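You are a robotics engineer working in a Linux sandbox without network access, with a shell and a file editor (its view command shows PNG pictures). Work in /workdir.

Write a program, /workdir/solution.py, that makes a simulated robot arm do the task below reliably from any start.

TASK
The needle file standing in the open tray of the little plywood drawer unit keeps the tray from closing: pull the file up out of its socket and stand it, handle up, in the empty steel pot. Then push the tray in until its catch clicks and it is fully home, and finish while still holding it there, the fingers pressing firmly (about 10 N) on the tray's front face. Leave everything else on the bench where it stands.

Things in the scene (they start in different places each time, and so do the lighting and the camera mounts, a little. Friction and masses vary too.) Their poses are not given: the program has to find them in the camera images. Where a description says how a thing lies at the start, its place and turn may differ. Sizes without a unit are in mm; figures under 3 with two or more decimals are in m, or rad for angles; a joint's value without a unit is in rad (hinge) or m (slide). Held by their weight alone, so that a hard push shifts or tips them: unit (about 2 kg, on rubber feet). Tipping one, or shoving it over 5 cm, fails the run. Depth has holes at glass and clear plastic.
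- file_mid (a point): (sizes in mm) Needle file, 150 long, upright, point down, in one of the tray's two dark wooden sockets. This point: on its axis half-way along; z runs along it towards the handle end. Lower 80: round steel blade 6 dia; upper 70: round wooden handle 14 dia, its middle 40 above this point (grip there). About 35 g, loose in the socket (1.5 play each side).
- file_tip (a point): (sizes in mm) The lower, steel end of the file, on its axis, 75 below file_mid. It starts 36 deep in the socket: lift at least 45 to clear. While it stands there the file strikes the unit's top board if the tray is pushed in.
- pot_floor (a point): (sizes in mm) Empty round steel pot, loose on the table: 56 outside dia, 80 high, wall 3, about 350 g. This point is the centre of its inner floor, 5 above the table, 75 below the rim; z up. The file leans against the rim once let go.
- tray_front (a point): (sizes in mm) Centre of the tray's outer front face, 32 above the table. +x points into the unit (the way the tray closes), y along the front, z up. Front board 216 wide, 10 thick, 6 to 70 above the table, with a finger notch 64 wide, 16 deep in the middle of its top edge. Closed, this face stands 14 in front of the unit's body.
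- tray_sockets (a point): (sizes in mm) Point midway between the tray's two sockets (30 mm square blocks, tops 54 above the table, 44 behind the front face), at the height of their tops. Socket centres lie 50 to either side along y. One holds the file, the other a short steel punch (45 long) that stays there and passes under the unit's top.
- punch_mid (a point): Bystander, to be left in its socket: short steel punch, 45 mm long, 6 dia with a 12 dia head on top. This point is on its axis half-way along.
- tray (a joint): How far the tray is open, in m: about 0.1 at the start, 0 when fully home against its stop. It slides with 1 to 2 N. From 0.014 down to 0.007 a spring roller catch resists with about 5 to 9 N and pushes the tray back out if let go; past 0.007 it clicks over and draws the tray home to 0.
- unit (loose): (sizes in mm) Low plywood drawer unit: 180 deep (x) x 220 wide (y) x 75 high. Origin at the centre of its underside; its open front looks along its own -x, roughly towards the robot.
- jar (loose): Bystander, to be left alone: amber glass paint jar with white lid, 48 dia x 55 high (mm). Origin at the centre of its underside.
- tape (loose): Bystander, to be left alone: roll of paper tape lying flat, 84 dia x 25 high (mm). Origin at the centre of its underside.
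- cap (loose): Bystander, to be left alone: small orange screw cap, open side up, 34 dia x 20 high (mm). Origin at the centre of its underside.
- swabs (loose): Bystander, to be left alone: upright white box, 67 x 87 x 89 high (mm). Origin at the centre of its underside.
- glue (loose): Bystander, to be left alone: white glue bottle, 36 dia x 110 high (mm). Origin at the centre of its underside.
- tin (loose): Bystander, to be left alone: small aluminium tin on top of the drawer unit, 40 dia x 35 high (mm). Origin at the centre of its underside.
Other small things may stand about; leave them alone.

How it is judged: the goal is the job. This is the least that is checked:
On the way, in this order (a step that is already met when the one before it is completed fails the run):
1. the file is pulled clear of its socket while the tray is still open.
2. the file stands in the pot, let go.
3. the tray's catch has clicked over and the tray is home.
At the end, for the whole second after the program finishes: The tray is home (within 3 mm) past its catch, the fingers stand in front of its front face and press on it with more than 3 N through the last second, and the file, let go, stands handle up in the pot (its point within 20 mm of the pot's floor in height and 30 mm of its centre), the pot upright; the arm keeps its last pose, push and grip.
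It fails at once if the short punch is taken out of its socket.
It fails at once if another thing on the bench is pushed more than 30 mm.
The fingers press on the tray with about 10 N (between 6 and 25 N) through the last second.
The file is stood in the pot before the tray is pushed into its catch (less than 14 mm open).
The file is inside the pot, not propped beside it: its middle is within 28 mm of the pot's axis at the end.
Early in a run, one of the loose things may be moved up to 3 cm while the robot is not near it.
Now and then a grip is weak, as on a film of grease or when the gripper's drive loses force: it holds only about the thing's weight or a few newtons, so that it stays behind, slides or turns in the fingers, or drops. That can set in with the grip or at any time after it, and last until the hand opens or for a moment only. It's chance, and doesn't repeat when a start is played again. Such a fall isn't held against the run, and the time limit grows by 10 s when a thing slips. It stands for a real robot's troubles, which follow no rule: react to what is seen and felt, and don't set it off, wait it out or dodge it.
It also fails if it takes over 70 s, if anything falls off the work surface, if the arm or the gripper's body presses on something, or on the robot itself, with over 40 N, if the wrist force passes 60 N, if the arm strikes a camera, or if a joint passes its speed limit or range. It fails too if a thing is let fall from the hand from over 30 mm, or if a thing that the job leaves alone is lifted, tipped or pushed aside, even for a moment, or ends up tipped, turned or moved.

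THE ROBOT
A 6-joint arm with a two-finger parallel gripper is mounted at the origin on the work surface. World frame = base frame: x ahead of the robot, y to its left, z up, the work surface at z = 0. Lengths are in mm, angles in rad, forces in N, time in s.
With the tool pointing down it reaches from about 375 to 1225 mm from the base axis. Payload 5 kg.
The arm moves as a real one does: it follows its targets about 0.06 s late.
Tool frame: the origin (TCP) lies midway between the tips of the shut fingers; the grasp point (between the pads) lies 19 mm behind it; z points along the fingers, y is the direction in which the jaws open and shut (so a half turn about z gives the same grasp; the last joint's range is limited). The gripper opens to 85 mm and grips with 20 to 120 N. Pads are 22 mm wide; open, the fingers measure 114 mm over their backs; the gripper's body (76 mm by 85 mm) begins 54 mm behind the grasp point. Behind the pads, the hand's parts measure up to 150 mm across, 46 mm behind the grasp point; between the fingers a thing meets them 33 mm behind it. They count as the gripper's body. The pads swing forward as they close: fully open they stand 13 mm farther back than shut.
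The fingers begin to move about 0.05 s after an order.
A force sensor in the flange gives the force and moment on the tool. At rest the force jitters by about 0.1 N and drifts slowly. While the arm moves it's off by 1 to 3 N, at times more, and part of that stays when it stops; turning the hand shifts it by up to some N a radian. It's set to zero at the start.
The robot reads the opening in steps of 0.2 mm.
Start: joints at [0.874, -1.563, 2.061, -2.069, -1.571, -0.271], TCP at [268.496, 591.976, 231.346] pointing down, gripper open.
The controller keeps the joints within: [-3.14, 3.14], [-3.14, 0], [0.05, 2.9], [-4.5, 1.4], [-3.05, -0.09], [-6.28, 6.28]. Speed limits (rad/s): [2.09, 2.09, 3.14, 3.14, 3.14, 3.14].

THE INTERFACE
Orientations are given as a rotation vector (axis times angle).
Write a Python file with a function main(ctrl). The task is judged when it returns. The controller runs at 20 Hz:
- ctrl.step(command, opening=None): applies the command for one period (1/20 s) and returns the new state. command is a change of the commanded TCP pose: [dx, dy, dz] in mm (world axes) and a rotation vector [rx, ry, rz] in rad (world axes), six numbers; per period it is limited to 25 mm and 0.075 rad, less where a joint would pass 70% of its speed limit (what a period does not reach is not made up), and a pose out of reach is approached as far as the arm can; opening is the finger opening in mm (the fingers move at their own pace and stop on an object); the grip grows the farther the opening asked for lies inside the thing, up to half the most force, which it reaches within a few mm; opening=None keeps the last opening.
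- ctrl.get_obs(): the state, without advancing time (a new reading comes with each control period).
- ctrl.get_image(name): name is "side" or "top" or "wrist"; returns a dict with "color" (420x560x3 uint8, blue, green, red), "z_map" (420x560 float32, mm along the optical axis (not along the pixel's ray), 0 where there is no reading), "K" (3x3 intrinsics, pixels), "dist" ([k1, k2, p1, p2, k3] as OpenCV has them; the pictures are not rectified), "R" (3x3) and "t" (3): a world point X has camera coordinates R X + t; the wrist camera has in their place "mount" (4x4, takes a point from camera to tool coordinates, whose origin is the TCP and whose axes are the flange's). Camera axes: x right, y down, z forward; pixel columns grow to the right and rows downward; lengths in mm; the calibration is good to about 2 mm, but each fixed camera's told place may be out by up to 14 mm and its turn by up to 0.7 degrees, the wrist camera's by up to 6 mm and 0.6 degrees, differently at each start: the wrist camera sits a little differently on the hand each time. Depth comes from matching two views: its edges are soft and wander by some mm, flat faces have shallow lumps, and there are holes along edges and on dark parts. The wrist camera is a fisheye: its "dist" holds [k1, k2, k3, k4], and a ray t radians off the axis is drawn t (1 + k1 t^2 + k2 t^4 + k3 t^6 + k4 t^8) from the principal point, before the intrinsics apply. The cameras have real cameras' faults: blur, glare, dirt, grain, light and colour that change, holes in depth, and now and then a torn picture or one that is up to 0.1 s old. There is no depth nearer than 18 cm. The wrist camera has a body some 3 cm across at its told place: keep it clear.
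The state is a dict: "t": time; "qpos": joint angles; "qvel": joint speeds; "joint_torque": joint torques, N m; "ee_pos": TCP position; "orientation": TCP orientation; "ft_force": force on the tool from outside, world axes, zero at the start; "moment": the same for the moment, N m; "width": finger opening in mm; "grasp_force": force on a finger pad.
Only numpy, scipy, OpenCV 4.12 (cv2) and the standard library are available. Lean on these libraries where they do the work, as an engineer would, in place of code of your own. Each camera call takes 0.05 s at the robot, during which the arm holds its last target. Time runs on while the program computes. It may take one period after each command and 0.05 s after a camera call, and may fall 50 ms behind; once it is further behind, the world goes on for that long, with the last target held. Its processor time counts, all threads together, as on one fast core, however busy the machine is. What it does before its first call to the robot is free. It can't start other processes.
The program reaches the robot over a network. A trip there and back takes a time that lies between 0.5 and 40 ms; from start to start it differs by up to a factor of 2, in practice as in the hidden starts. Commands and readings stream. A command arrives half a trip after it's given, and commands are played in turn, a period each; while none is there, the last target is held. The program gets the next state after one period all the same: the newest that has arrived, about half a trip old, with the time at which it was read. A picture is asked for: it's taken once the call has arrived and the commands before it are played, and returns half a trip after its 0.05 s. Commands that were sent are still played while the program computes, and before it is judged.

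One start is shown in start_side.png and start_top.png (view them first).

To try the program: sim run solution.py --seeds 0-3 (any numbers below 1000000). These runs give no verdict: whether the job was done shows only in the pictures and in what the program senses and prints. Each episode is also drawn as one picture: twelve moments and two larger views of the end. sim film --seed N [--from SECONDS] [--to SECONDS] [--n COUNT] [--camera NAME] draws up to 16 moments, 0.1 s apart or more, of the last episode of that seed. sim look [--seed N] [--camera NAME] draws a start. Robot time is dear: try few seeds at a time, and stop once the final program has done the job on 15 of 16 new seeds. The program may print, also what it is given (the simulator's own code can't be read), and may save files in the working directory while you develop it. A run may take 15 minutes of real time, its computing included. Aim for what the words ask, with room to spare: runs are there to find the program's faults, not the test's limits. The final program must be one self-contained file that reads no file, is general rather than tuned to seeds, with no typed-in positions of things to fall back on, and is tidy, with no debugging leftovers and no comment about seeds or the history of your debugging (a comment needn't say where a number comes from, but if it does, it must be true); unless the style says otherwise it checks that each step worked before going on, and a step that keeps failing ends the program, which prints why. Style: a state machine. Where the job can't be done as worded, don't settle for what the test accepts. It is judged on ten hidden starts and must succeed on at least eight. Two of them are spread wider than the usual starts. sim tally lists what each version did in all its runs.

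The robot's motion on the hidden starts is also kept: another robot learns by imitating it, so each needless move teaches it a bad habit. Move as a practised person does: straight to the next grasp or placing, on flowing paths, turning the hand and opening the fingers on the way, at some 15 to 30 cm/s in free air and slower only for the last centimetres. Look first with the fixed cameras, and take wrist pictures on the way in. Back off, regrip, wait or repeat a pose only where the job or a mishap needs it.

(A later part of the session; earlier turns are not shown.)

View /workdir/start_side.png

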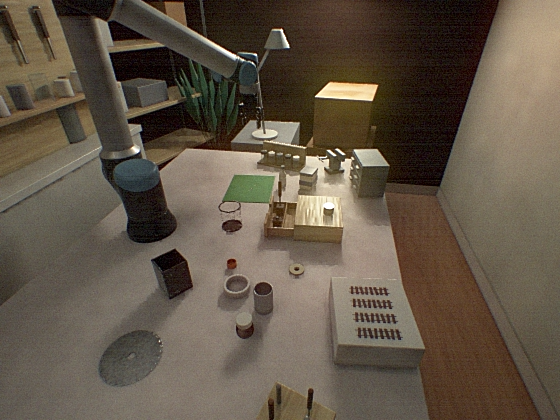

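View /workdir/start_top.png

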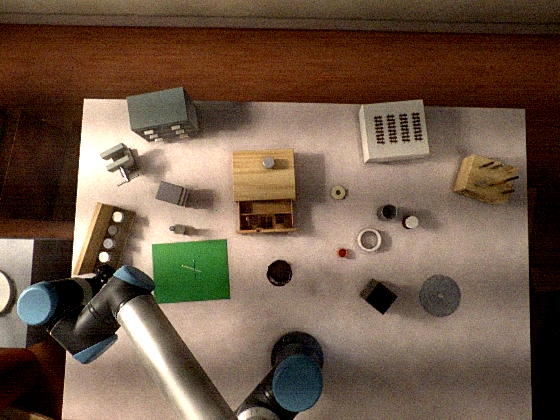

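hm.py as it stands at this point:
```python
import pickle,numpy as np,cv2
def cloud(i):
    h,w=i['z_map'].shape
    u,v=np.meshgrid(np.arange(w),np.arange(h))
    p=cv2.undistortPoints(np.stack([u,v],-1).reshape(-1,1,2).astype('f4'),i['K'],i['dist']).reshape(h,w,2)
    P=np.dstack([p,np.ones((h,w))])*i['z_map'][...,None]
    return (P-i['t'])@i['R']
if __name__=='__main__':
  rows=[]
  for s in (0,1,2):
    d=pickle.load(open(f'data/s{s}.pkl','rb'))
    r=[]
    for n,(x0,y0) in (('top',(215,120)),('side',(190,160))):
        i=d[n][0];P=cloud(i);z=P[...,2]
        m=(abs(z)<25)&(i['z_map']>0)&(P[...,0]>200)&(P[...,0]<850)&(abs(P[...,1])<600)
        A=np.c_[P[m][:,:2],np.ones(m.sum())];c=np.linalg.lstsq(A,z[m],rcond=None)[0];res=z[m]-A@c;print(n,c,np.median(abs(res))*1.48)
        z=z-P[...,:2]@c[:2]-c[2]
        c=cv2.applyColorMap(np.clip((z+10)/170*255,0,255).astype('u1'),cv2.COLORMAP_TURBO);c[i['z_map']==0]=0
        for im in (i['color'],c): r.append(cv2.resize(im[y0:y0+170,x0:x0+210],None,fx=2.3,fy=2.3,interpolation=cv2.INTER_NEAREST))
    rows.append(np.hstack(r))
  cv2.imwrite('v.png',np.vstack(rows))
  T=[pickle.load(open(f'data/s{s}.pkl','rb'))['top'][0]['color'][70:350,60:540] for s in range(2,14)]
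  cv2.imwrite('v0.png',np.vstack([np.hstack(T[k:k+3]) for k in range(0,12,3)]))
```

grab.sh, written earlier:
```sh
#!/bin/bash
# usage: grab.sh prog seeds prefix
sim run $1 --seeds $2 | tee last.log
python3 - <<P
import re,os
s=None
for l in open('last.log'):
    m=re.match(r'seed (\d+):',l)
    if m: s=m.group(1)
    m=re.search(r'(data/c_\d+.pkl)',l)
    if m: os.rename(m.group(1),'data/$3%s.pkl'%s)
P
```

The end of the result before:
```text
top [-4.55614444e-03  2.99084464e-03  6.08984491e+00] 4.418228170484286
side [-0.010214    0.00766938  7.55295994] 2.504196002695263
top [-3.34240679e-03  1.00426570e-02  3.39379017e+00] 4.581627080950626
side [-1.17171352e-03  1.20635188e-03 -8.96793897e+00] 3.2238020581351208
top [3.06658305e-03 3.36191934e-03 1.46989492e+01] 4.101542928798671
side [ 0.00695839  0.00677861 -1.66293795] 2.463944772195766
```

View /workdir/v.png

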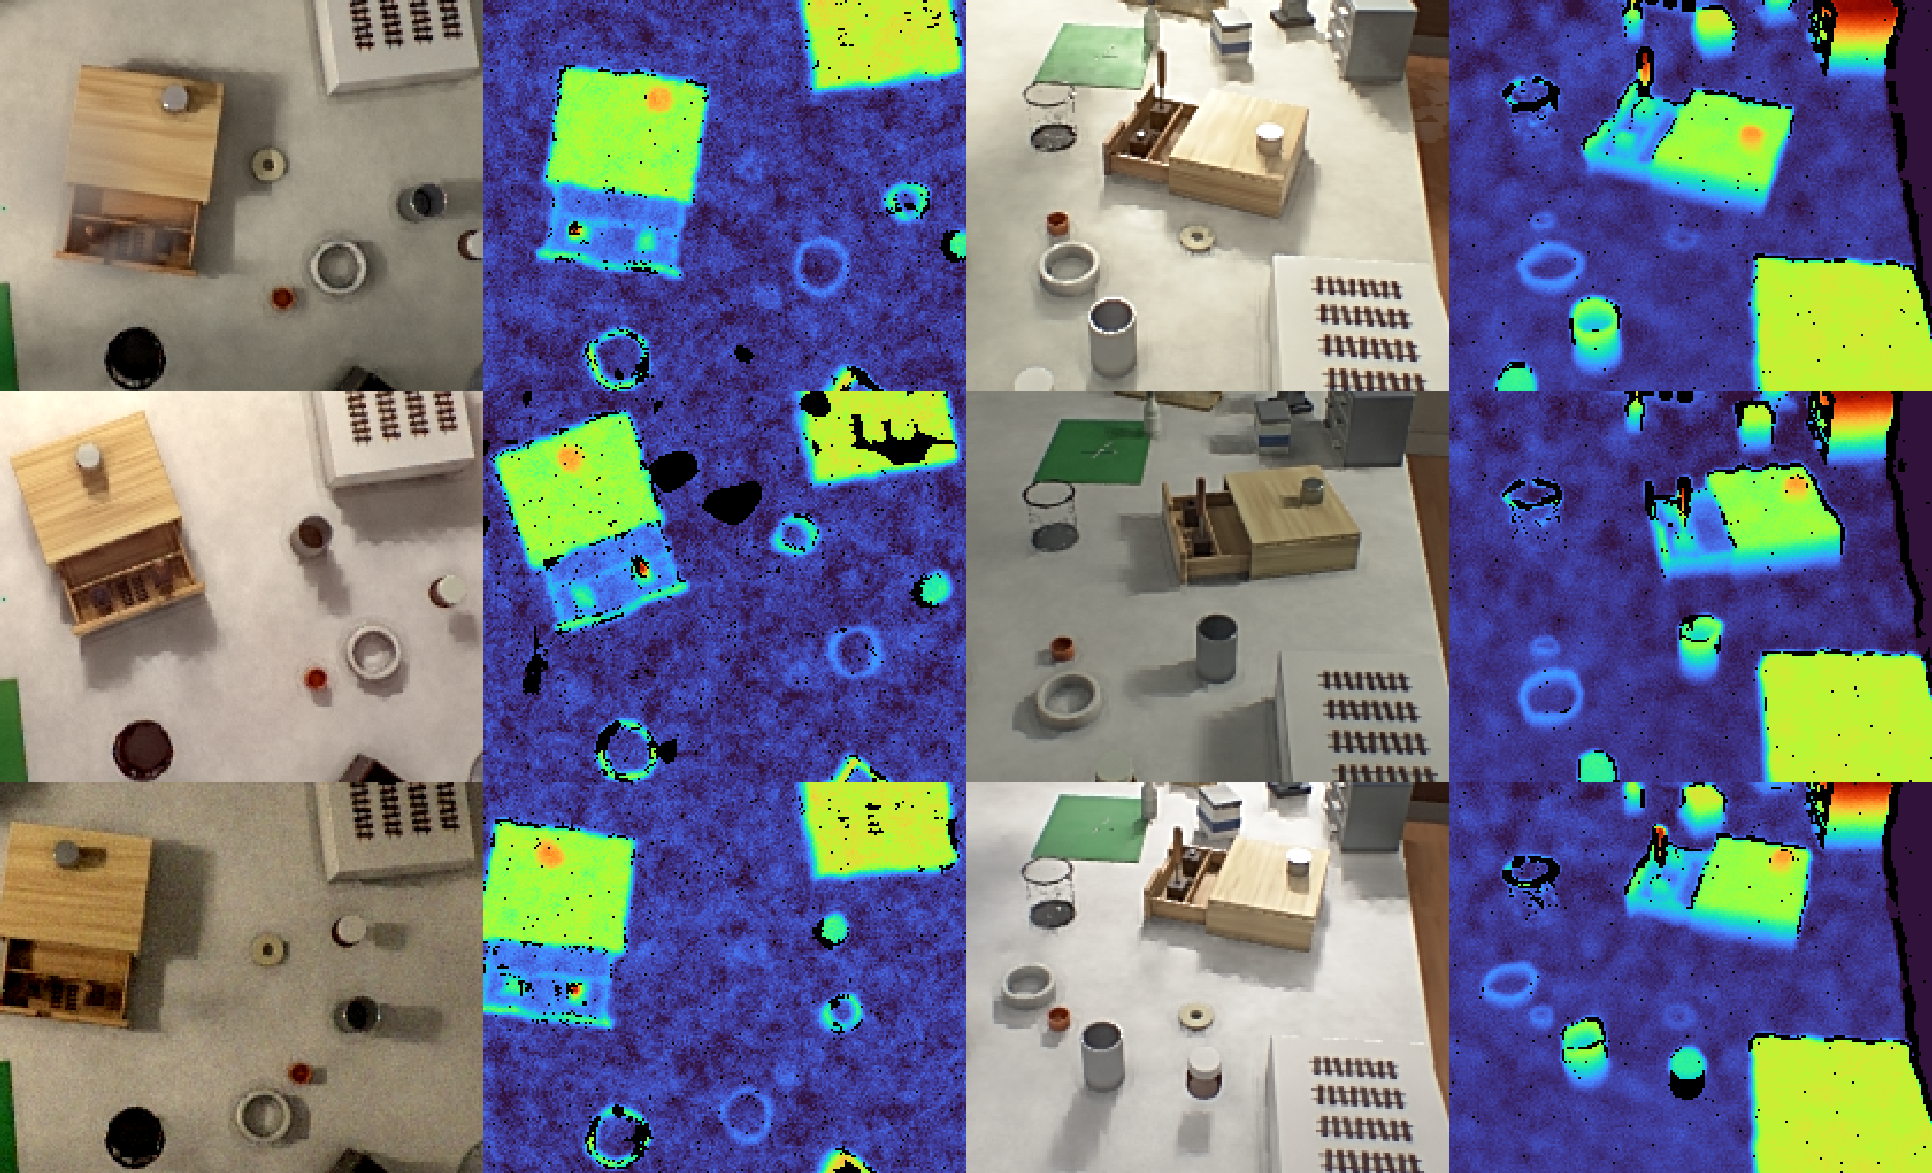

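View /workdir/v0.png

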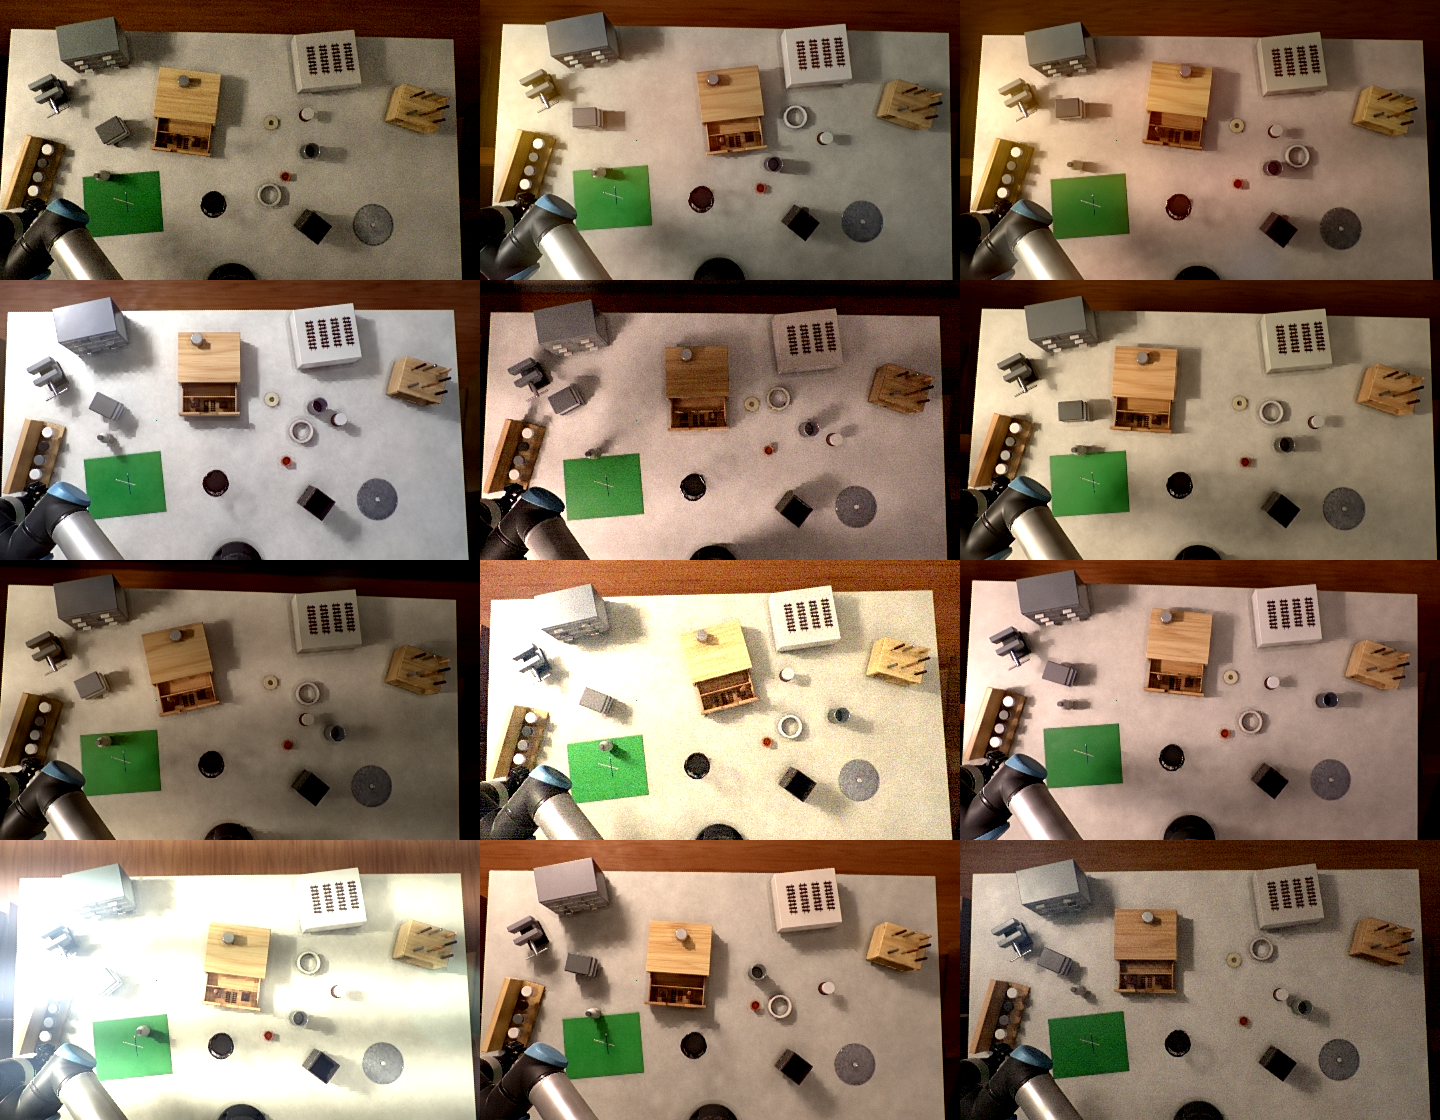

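```bash
cd /workdir; python3 -c "
import pickle,numpy as np,cv2
T=[]
for s in range(12):
  d=pickle.load(open(f'data/s{s}.pkl','rb'));i=d['wrist'][0];print(i['mount'][:3,3],i['K'][0],d['obs']['width'])
  c=i['color'][220:330,120:400].astype('f4');c=np.clip(c/np.percentile(c,95),0,1)**.7*255
  T.append(cv2.resize(c.astype('u1'),None,fx=2.3,fy=2.3,interpolation=cv2.INTER_CUBIC))
cv2.imwrite('v.png',np.vstack([np.hstack(T[k:k+3]) for k in range(0,12,3)]))
"
cat > per.py <<'E'
import numpy as np, cv2
from scipy import ndimage, optimize
from scipy.spatial.transform import Rotation as Rot
from hm import cloud
def level(i):
    P=cloud(i)[i['z_map']>0]; C=-i['R'].T@i['t']
    Q=P[(abs(P[:,2])<40)&(P[:,0]>150)&(P[:,0]<850)&(abs(P[:,1])<650)][::7]
    for tol in (40,12,7,7):
        if tol==40: k=np.ones(len(Q),bool)
        else: k=abs(Q[:,2]-A@c)<tol
        A=np.c_[Q[:,:2],np.ones(len(Q))];c=np.linalg.lstsq(A[k],Q[k,2],rcond=None)[0]
    R=Rot.from_rotvec([-c[1],c[0],0]).as_matrix()
    P=(P-C)@R.T+C; Q=(Q[k]-C)@R.T+C
    P[:,2]-=Q[:,2].mean()
    return P
if __name__=='__main__':
  import pickle
  T=[]
  for s in (0,3):
    d=pickle.load(open(f'data/s{s}.pkl','rb'));r=[]
    for n in ('top','side'):
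        P=np.vstack([level(i) for i in d[n]]);H=np.full((350,450),-20.)
        ij=((np.array([900,350])-P[:,:2])/2).astype(int);k=(ij>=0).all(1)&(ij<H.shape).all(1)
        np.maximum.at(H,tuple(ij[k].T),P[k,2]);H=cv2.dilate(H,np.ones((2,2)))
        c=cv2.resize(cv2.applyColorMap(np.clip((H+20)/190*255,0,255).astype('u1'),cv2.COLORMAP_TURBO),None,fx=2,fy=2,interpolation=0)
        c[::100]=255;c[:,::100]=255;r.append(c)
        k=(np.hypot(P[:,0]-300,P[:,1]-70)<70);print(n,np.percentile(P[k,2],[90,97,99,99.9]))
    T.append(np.hstack(r))
  cv2.imwrite('v0.png',np.vstack(T))
E
python3 per.py
```

View /workdir/v.png

View /workdir/v0.png

```text
[  67.58876322   23.92196165 -142.67475689] [189.95666667   0.         280.20583333] 85.32000000000001
[  67.58874196   23.92246852 -142.67653894] [189.95666667   0.         280.20583333] 85.32000000000001
[  67.58718109   23.91946974 -142.67690103] [189.95666667   0.         280.20583333] 85.32000000000001
[  67.5880794    23.92100258 -142.67608846] [189.95666667   0.         280.20583333] 85.32000000000001
[  67.58936016   23.92380127 -142.67681539] [189.95666667   0.         280.20583333] 85.32000000000001
[  67.58709325   23.91898277 -142.67588245] [189.95666667   0.         280.20583333] 85.32000000000001
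[  67.58860414   23.92221344 -142.67660807] [189.95666667   0.         280.20583333] 85.32000000000001
[  67.58924658   23.92437629 -142.67932534] [189.95666667   0.         280.20583333] 85.32000000000001
[  67.58689455   23.91924319 -142.67799011] [189.95666667   0.         280.20583333] 85.32000000000001
[  67.58877529   23.92152651 -142.67323126] [189.95666667   0.         280.20583333] 85.32000000000001
[  67.58882672   23.92205521 -142.67464591] [189.95666667   0.         280.20583333] 85.32000000000001
[  67.58796167   23.92162404 -142.67881125] [189.95666667   0.         280.20583333] 85.32000000000001
top [42.06613195 65.46513785 72.8744015  80.412546  ]
side [ 9.05637761 18.57920283 44.55174443 62.24842314]
top [39.73860082 61.94986991 71.47688193 78.56265212]
side [ 7.78434935 18.8869368  29.30226642 62.31901401]
```

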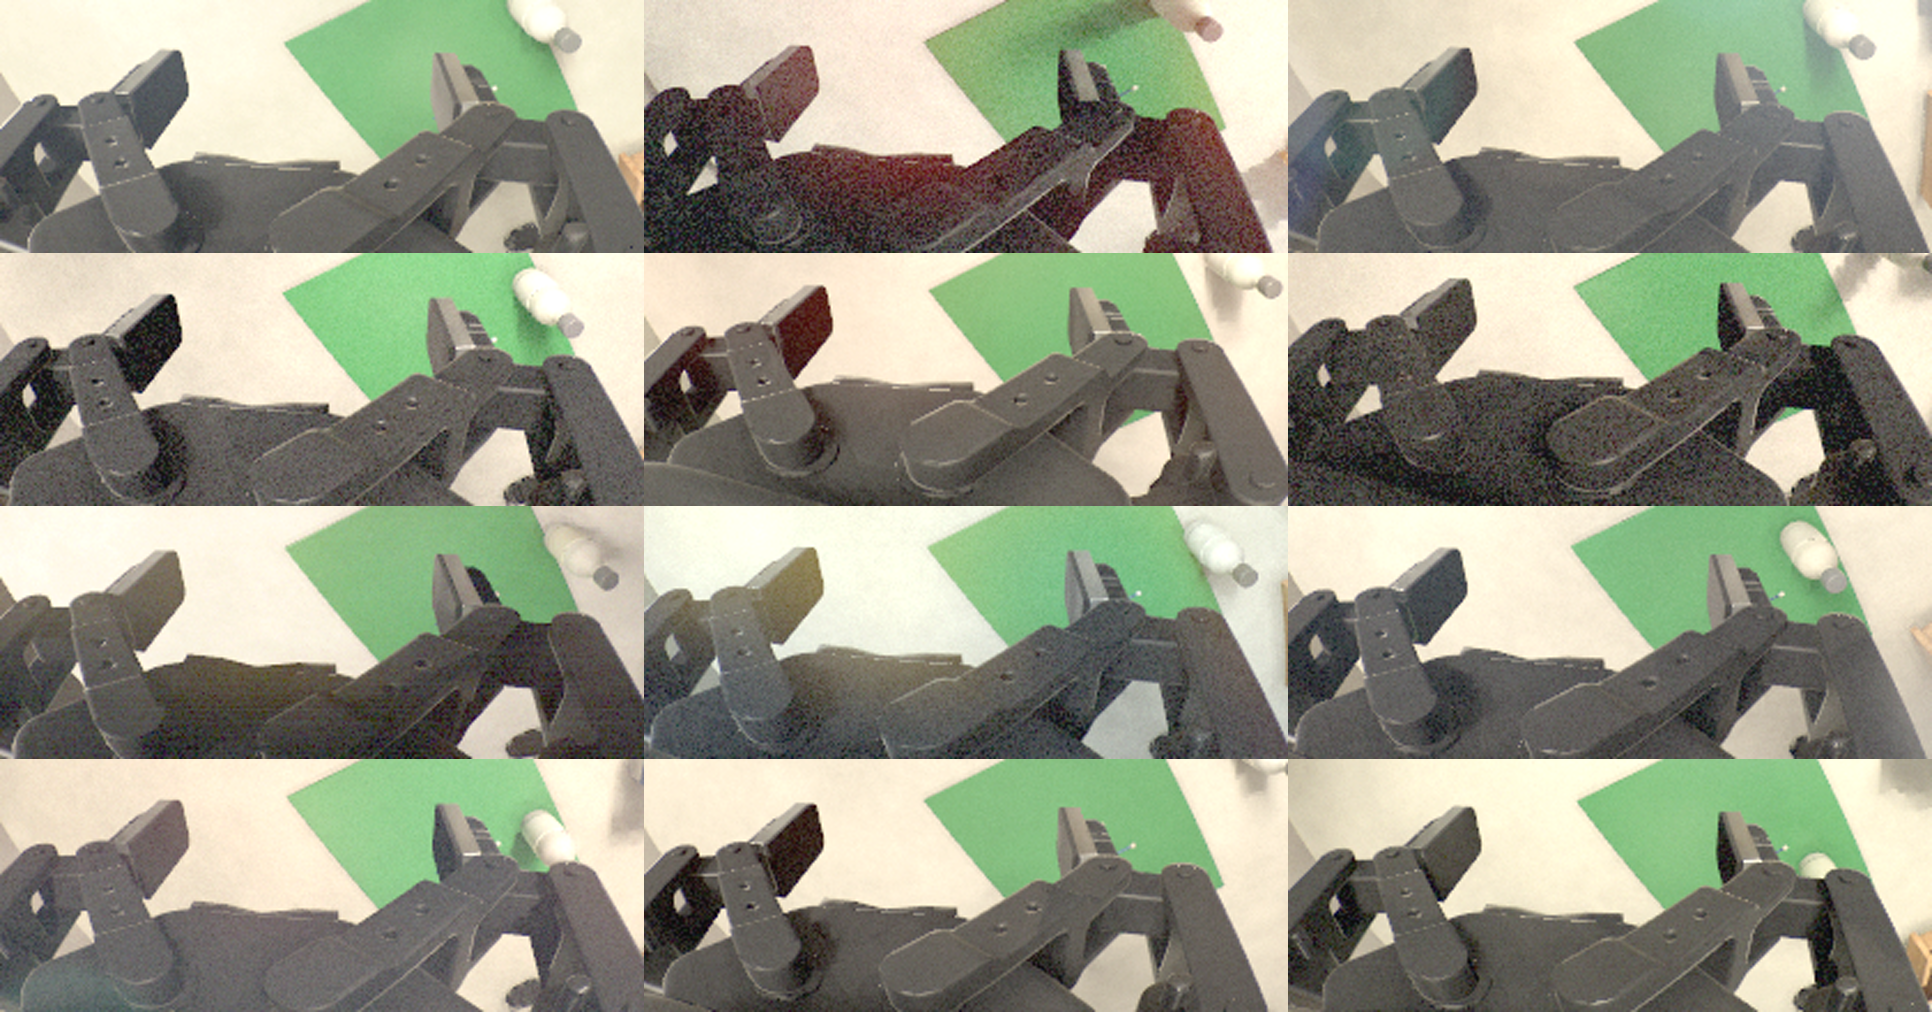

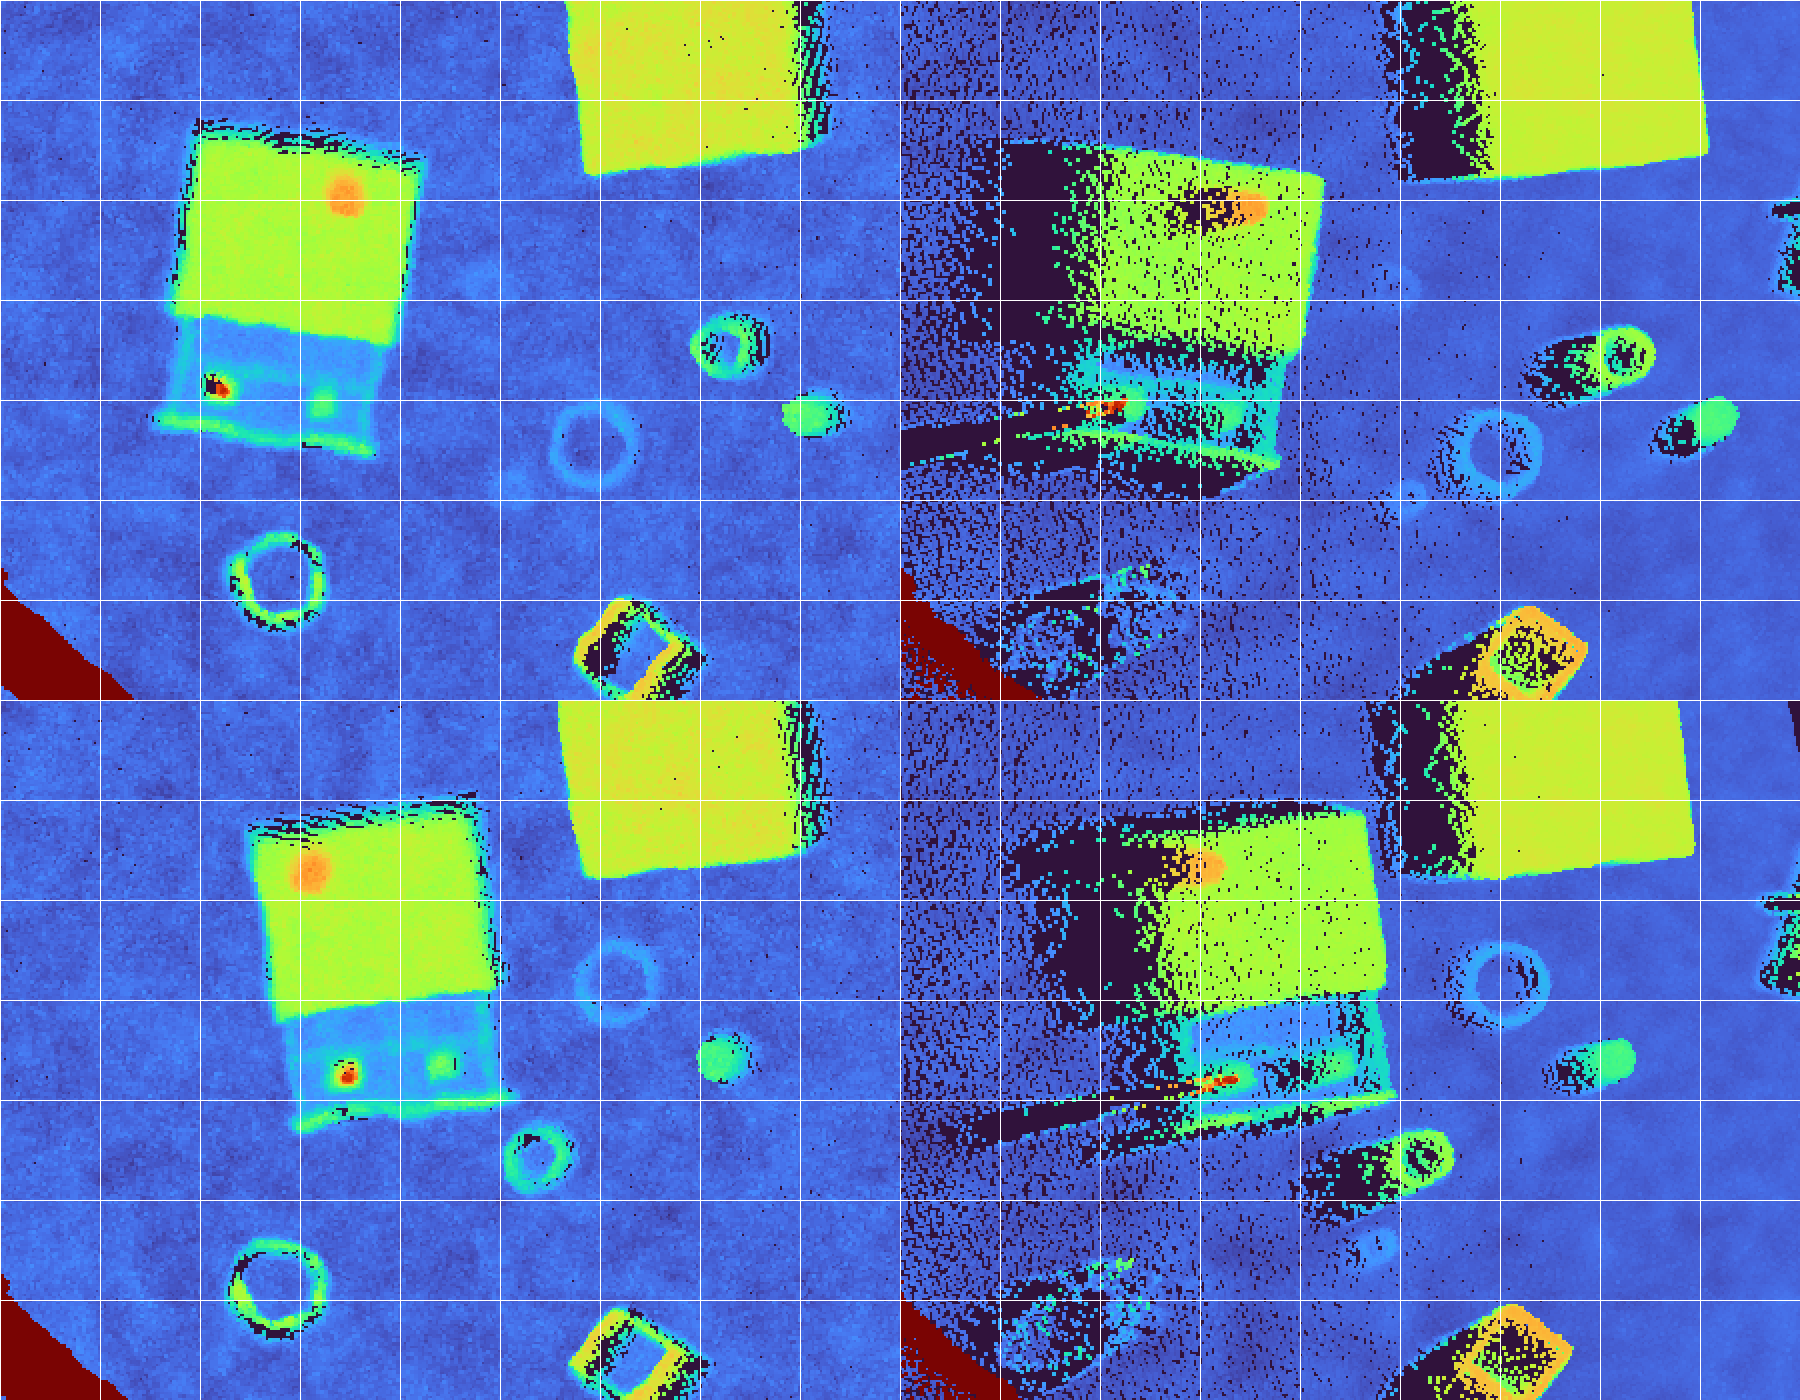

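```bash
cd /workdir; cat > p1.py <<'E'
import numpy as np, cv2
from scipy import ndimage, optimize
from scipy.special import expit
from scipy.spatial.transform import Rotation as Rot
from per import level
CELL=4.0
LO=np.array([150.,-700.]); SHAPE=(225,350)
def height_map(P,lo=LO,shape=SHAPE,cell=CELL):
    ij=np.rint((P[:,:2]-lo)/cell).astype(int);k=((ij>=0)&(ij<shape)).all(1)&(P[:,2]>-25)&(P[:,2]<200)
    f=np.ravel_multi_index(ij[k].T,shape)
    n=np.bincount(f,minlength=np.prod(shape));s=np.bincount(f,P[k,2],np.prod(shape))
    return np.where(n>0,s/np.maximum(n,1),np.nan).reshape(shape).astype('f4')
def planar(y): return np.array([[np.cos(y),-np.sin(y)],[np.sin(y),np.cos(y)]])
def grid(r): 
    a=np.arange(-r,r+1)*CELL; return np.stack(np.meshgrid(a,a,indexing='ij'),-1)
def share(H,lo,hi,mask):
    vote=np.where(np.isnan(H),0,np.where((H>lo)&(H<hi),1,-1)).astype('f4')
    return cv2.filter2D(vote,-1,(mask/mask.sum()).astype('f4'),borderType=cv2.BORDER_CONSTANT)
def search_unit(H):
    best=(-9,)
    g=grid(62)
    for yaw in np.radians(np.arange(-48,49,6)):
        x,y=np.moveaxis(g@planar(yaw),-1,0);y=abs(y)
        top=(abs(x)<84)&(y<104);tray=(x>-185)&(x<-98)&(y<98)
        around=(x>-240)&(x<120)&(y<140)&~((x>-220)&(x<100)&(y<120))
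        s=(share(H,64,84,top)+share(H,8,62,tray)+share(H,-25,30,around))/3
        ij=np.unravel_index(s.argmax(),s.shape)
        if s[ij]>best[0]: best=(s[ij],*(LO+CELL*np.array(ij)),yaw)
    return best
def unit_height(p,xy,soft):
    x,y=((xy-p[:2])@planar(p[2])).T;y=abs(y)
    face=-104-p[3]
    e=lambda d:expit(d/soft)
    body=e(90-abs(x))*e(110-y)
    tray=e(x-face)*e(-x)*e(104-y)
    board=(e(x-face)-e(x-face-10))*e(108-y)*(36+16*e(y-32))
    return 75*body+18*tray*(1-body)+board
def fit_unit(P,p,soft):
    x,y=((P[:,:2]-p[:2])@planar(p[2])).T
    k=(x>-135-p[3])&(x<115)&(abs(y)<135)&(P[:,2]<90)&(P[:,2]>-20)&~((abs(x)<65)&(abs(y)<85));Q=P[k];Q=Q[::len(Q)//4000+1]
    r=optimize.least_squares(lambda q:unit_height(q,Q[:,:2],soft)-Q[:,2],p,loss='soft_l1',f_scale=8,x_scale=[1,1,.01,1],max_nfev=20,ftol=1e-4)
    return r.x
def search_pot(Ht,Hs):
    r=np.linalg.norm(grid(13),axis=-1)
    out=(r>38)&(r<48);ring=(r>21)&(r<29)
    a=(share(Ht,35,90,ring)+share(Ht,-25,45,r<11)+share(Ht,-25,35,out))/3
    b=(share(Hs,62,88,ring)*2+share(Hs,-25,60,out))/3
    return a,b
def top_map(P):
    ij=np.rint((P[:,:2]-LO)/CELL).astype(int);k=((ij>=0)&(ij<SHAPE)).all(1)&(P[:,2]>-25)&(P[:,2]<200)
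    H=np.full(SHAPE,np.nan,'f4');np.fmax.at(H,tuple(ij[k].T),P[k,2].astype('f4'));return H
def peaks(s,n=3):
    s=s.copy();o=[]
    for _ in range(n):
        ij=np.unravel_index(s.argmax(),s.shape);o.append((round(float(s[ij]),2),*(LO+CELL*np.array(ij)).astype(int).tolist()));cv2.circle(s,(int(ij[1]),int(ij[0])),12,-1,-1)
    return o
if __name__=='__main__':
  import pickle,time
  np.set_printoptions(precision=2,suppress=True,linewidth=200)
  T=[]
  for s in range(14):
    d=pickle.load(open(f'data/s{s}.pkl','rb'))
    Pt=np.vstack([level(i) for i in d['top'][:2]]);Ps=np.vstack([level(i) for i in d['side'][:2]])
    Ht,Hs=top_map(Pt),top_map(Ps)
    t=time.process_time();b=search_unit(Ht);t1=time.process_time();p=fit_unit(Pt,np.r_[b[1:],100],3);t2=time.process_time()
    cnt=[]
    for P in (Pt,Ps):
      for sy in (50,-50):
        c=p[:2]+planar(p[2])@[-60-p[3],sy];cnt.append(int(((np.linalg.norm(P[:,:2]-c,axis=1)<35)&(P[:,2]>95)).sum()))
    a,c=search_pot(Ht,Hs)
    print(s,np.array(b),p,cnt,'%.2f %.2f'%(t1-t,t2-t1),np.array(search_unit(Hs)));print('    ',peaks(a),peaks(c))
    for H in (Ht,Hs):
      c=cv2.applyColorMap(np.clip((np.nan_to_num(H)+20)/190*255,0,255).astype('u1'),cv2.COLORMAP_TURBO);c[np.isnan(H)]=0;T.append(c[::-1,::-1][30:,70:330])
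  cv2.imwrite('v.png',np.vstack([np.hstack(T[k:k+7]) for k in range(0,28,7)]))
E
python3 p1.py
```

View /workdir/v.png

```text
0 [  0.91 666.    56.    -0.1 ] [663.78  53.1   -0.15 101.84] [16, 0, 52, 0] 0.30 0.14 [  0.56 646.    52.    -0.1 ]
     [(0.77, 554, -372), (0.62, 478, 16), (0.53, 498, 160)] [(0.74, 546, -372), (0.6, 770, -424), (0.58, 698, -44)]
1 [  0.87 710.   144.     0.31] [711.22 142.74   0.33 103.36] [0, 20, 0, 41] 0.38 0.08 [  0.53 730.   136.     0.31]
     [(0.84, 630, -196), (0.6, 518, 152), (0.55, 562, 16)] [(0.58, 694, 40), (0.56, 802, 80), (0.51, 754, -268)]
2 [  0.9 702.  168.   -0.1] [700.11 166.66  -0.11 101.69] [0, 32, 2, 38] 0.33 0.07 [  0.54 694.   168.    -0.1 ]
     [(0.73, 510, -280), (0.6, 526, 240), (0.54, 302, 88)] [(0.64, 510, -268), (0.58, 750, 80), (0.5, 642, 92)]
3 [  0.88 690.   -24.     0.1 ] [690.23 -22.7    0.13 102.39] [24, 0, 51, 0] 0.35 0.08 [  0.66 694.   -16.     0.1 ]
     [(0.81, 442, -184), (0.56, 518, -108), (0.53, 322, 52)] [(0.67, 442, -168), (0.62, 642, -104), (0.6, 914, -396)]
4 [  0.89 734.    76.    -0.1 ] [730.31  74.56  -0.12 104.5 ] [10, 0, 26, 0] 0.36 0.15 [  0.59 718.    64.    -0.1 ]
     [(0.84, 446, -264), (0.52, 550, 148), (0.51, 574, 24)] [(0.6, 450, -272), (0.58, 770, -28), (0.58, 658, -12)]
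5 [  0.88 762.    88.     0.  ] [758.65  85.77  -0.02 102.18] [23, 0, 56, 0] 0.35 0.08 [  0.6 746.   80.    0. ]
     [(0.79, 578, -304), (0.59, 574, 20), (0.52, 582, 116)] [(0.71, 570, -300), (0.59, 802, 0), (0.55, 690, 0)]
6 [  0.9 714.   64.    0. ] [711.97  66.22   0.05 103.64] [0, 8, 9, 60] 0.38 0.12 [  0.6 714.   68.    0. ]
     [(0.77, 510, -344), (0.58, 530, 88), (0.54, 534, -8)] [(0.7, 514, -320), (0.58, 658, -12), (0.57, 774, -8)]
7 [  0.88 694.   208.     0.  ] [691.33 204.85  -0.04 104.09] [0, 21, 0, 51] 0.33 0.11 [  0.5 690.  196.   -0.1]
     [(0.84, 446, -300), (0.65, 510, 280), (0.51, 510, 180)] [(0.78, 454, -288), (0.57, 906, -400), (0.54, 738, 124)]
8 [  0.87 702.   196.     0.21] [699.44 193.32   0.24 102.13] [36, 0, 3, 0] 0.36 0.08 [  0.54 702.   184.     0.21]
     [(0.83, 430, -380), (0.6, 542, 84), (0.51, 286, 56)] [(0.65, 426, -372), (0.55, 770, -428), (0.53, 662, 96)]
9 [  0.84 730.     0.     0.21] [731.03   0.84   0.24 105.25] [0, 30, 0, 98] 0.35 0.11 [  0.63 714.   -12.     0.21]
     [(0.77, 486, -440), (0.58, 570, -104), (0.56, 534, 24)] [(0.76, 470, -440), (0.66, 670, -104), (0.59, 766, -424)]
10 [  0.88 750.    48.    -0.1 ] [749.72  48.52  -0.07 103.75] [21, 0, 24, 0] 0.39 0.16 [  0.65 730.    56.    -0.1 ]
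     [(0.85, 534, -496), (0.58, 562, -8), (0.55, 290, 76)] [(0.74, 530, -476), (0.59, 782, -24), (0.59, 770, -412)]
11 [  0.87 646.    12.    -0.1 ] [645.92  12.03  -0.14 101.72] [27, 0, 38, 0] 0.37 0.11 [  0.6 642.    4.   -0.1]
     [(0.75, 402, -212), (0.61, 458, -32), (0.52, 286, 80)] [(0.64, 698, -84), (0.56, 578, -68), (0.56, 402, -212)]
12 [  0.9 650.  128.   -0.1] [647.05 126.22  -0.08 103.19] [0, 22, 0, 50] 0.37 0.14 [  0.55 630.   120.    -0.1 ]
     [(0.79, 562, -160), (0.61, 474, 208), (0.53, 286, 88)] [(0.6, 558, -144), (0.56, 574, 48), (0.55, 686, 44)]
13 [  0.89 706.   192.     0.  ] [699.64 186.99  -0.03 101.95] [22, 0, 51, 0] 0.38 0.12 [  0.51 694.   176.     0.  ]
     [(0.78, 430, -372), (0.61, 514, 144), (0.6, 518, 252)] [(0.69, 434, -376), (0.55, 754, 92), (0.53, 754, -264)]
```

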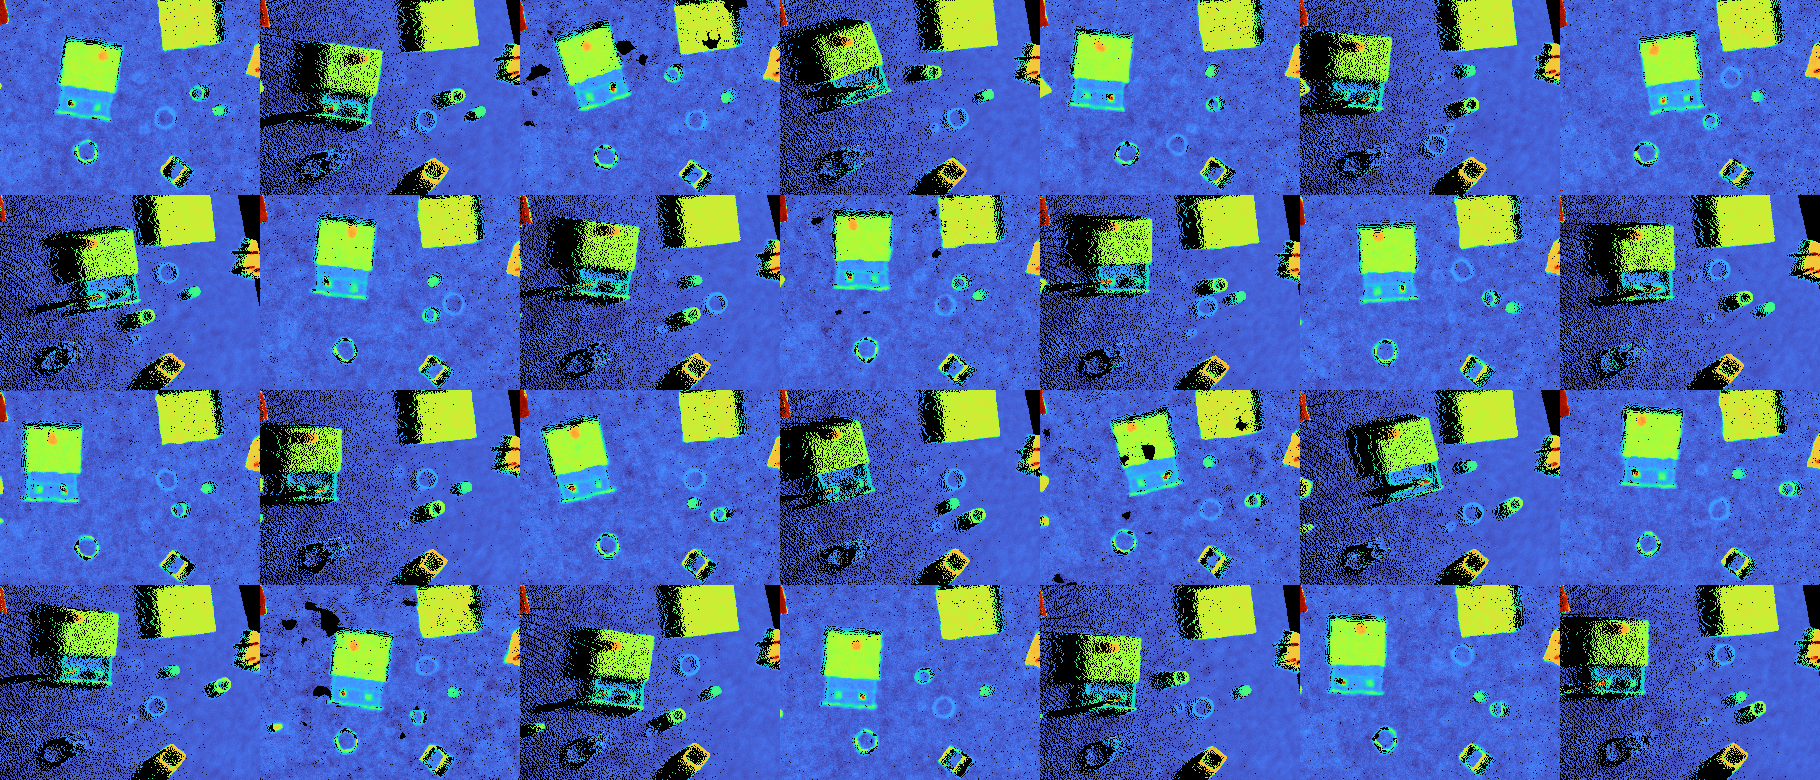

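```bash
cd /workdir; python3 - <<'E'
src="import pickle,time\n"
for f in ('hm.py','per.py','p1.py'):
    t=open(f).read().split("if __name__")[0]
    src+="\n".join(l for l in t.splitlines() if not l.startswith(('from hm','from per')))+"\n"
src+='''
def down(y): return Rot.from_euler('z',y)*Rot.from_euler('x',np.pi)
def main(ctrl):
    log=[]
    o=ctrl.get_obs();st=[o['ee_pos'].copy(),Rot.from_rotvec(o['orientation'])]
    def pic(n): 
        i=ctrl.get_image(n);log.append((n,i,ctrl.get_obs()));return i
    def go(p,R,w):
        n=int(np.linalg.norm(p-st[0])/10)+8;s=np.diff((1-np.cos(np.linspace(0,np.pi,n+1)))/2)
        d=np.r_[p-st[0],(R*st[1].inv()).as_rotvec()]
        for k in s: ctrl.step(d*k,w)
        for k in range(3): ctrl.step(np.zeros(6),w)
        st[:]=[p,R]
    pic('wrist');Pt=level(pic('top'));Ht=top_map(Pt);b=search_unit(Ht);p=fit_unit(Pt,np.r_[b[1:],100],3)
    cs=[p[:2]+planar(p[2])@[-60-p[3],sy] for sy in (50,-50)]
    c=max(cs,key=lambda c:((np.linalg.norm(Pt[:,:2]-c,axis=1)<35)&(Pt[:,2]>95)).sum())
    pot=np.array(peaks(search_pot(Ht,Ht)[0])[0][1:],float)
    R=down(p[2])
    go(np.r_[c+[-20,30],240],R,85);pic('wrist')
    go(np.r_[c,225],R,50);pic('wrist');pic('side');pic('top')
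    go(np.r_[c,185],R,50);pic('wrist')
    go(np.r_[pot+[0,40],225],R,14);pic('wrist')
    go(np.r_[pot,205],R,14);pic('wrist');pic('side');pic('top')
    fn='data/c_%d.pkl'%time.time_ns();pickle.dump((log,p,c,pot),open(fn,'wb'));print(fn)
'''
open('survey.py','w').write(src)
E
./grab.sh survey.py 0-2 w; python3 -c "
import pickle,numpy as np,cv2
rows=[]
for s in range(3):
  log=pickle.load(open(f'data/w{s}.pkl','rb'))[0];r=[]
  for n,i,o in [l for l in log if l[0]=='wrist'][1:]:
    z=i['z_map'];c=cv2.applyColorMap(np.clip((z-170)/260*255,0,255).astype('u1'),cv2.COLORMAP_TURBO);c[z==0]=0
    r.append(np.vstack([i['color'][60:320,90:450],c[60:320,90:450]]))
  rows.append(np.hstack(r))
cv2.imwrite('v.png',np.vstack(rows))"
```

View /workdir/v.png

```text
seed 0: ran (10.38 s, 0.28 s of it while the program computed)
  peaks (forces smoothed over 0.04 s; joint_speed as a share of its limit): {'wrist_N': 0.87, 'joint_speed': 0.26}
  printed:
    data/c_1799215793151276748.pkl
seed 1: ran (9.49 s, 0.27 s of it while the program computed)
  peaks (forces smoothed over 0.04 s; joint_speed as a share of its limit): {'wrist_N': 0.88, 'joint_speed': 0.26}
  printed:
    data/c_1799215792656401242.pkl
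seed 2: ran (9.93 s, 0.3 s of it while the program computed)
  peaks (forces smoothed over 0.04 s; joint_speed as a share of its limit): {'wrist_N': 0.87, 'joint_speed': 0.25}
  printed:
    data/c_1799215791786562448.pkl
seed 0 drawn, picture: /workdir/pics/film_17_0.png
seed 1 drawn, picture: /workdir/pics/film_17_1.png
seed 2 drawn, picture: /workdir/pics/film_17_2.png
3 run
```

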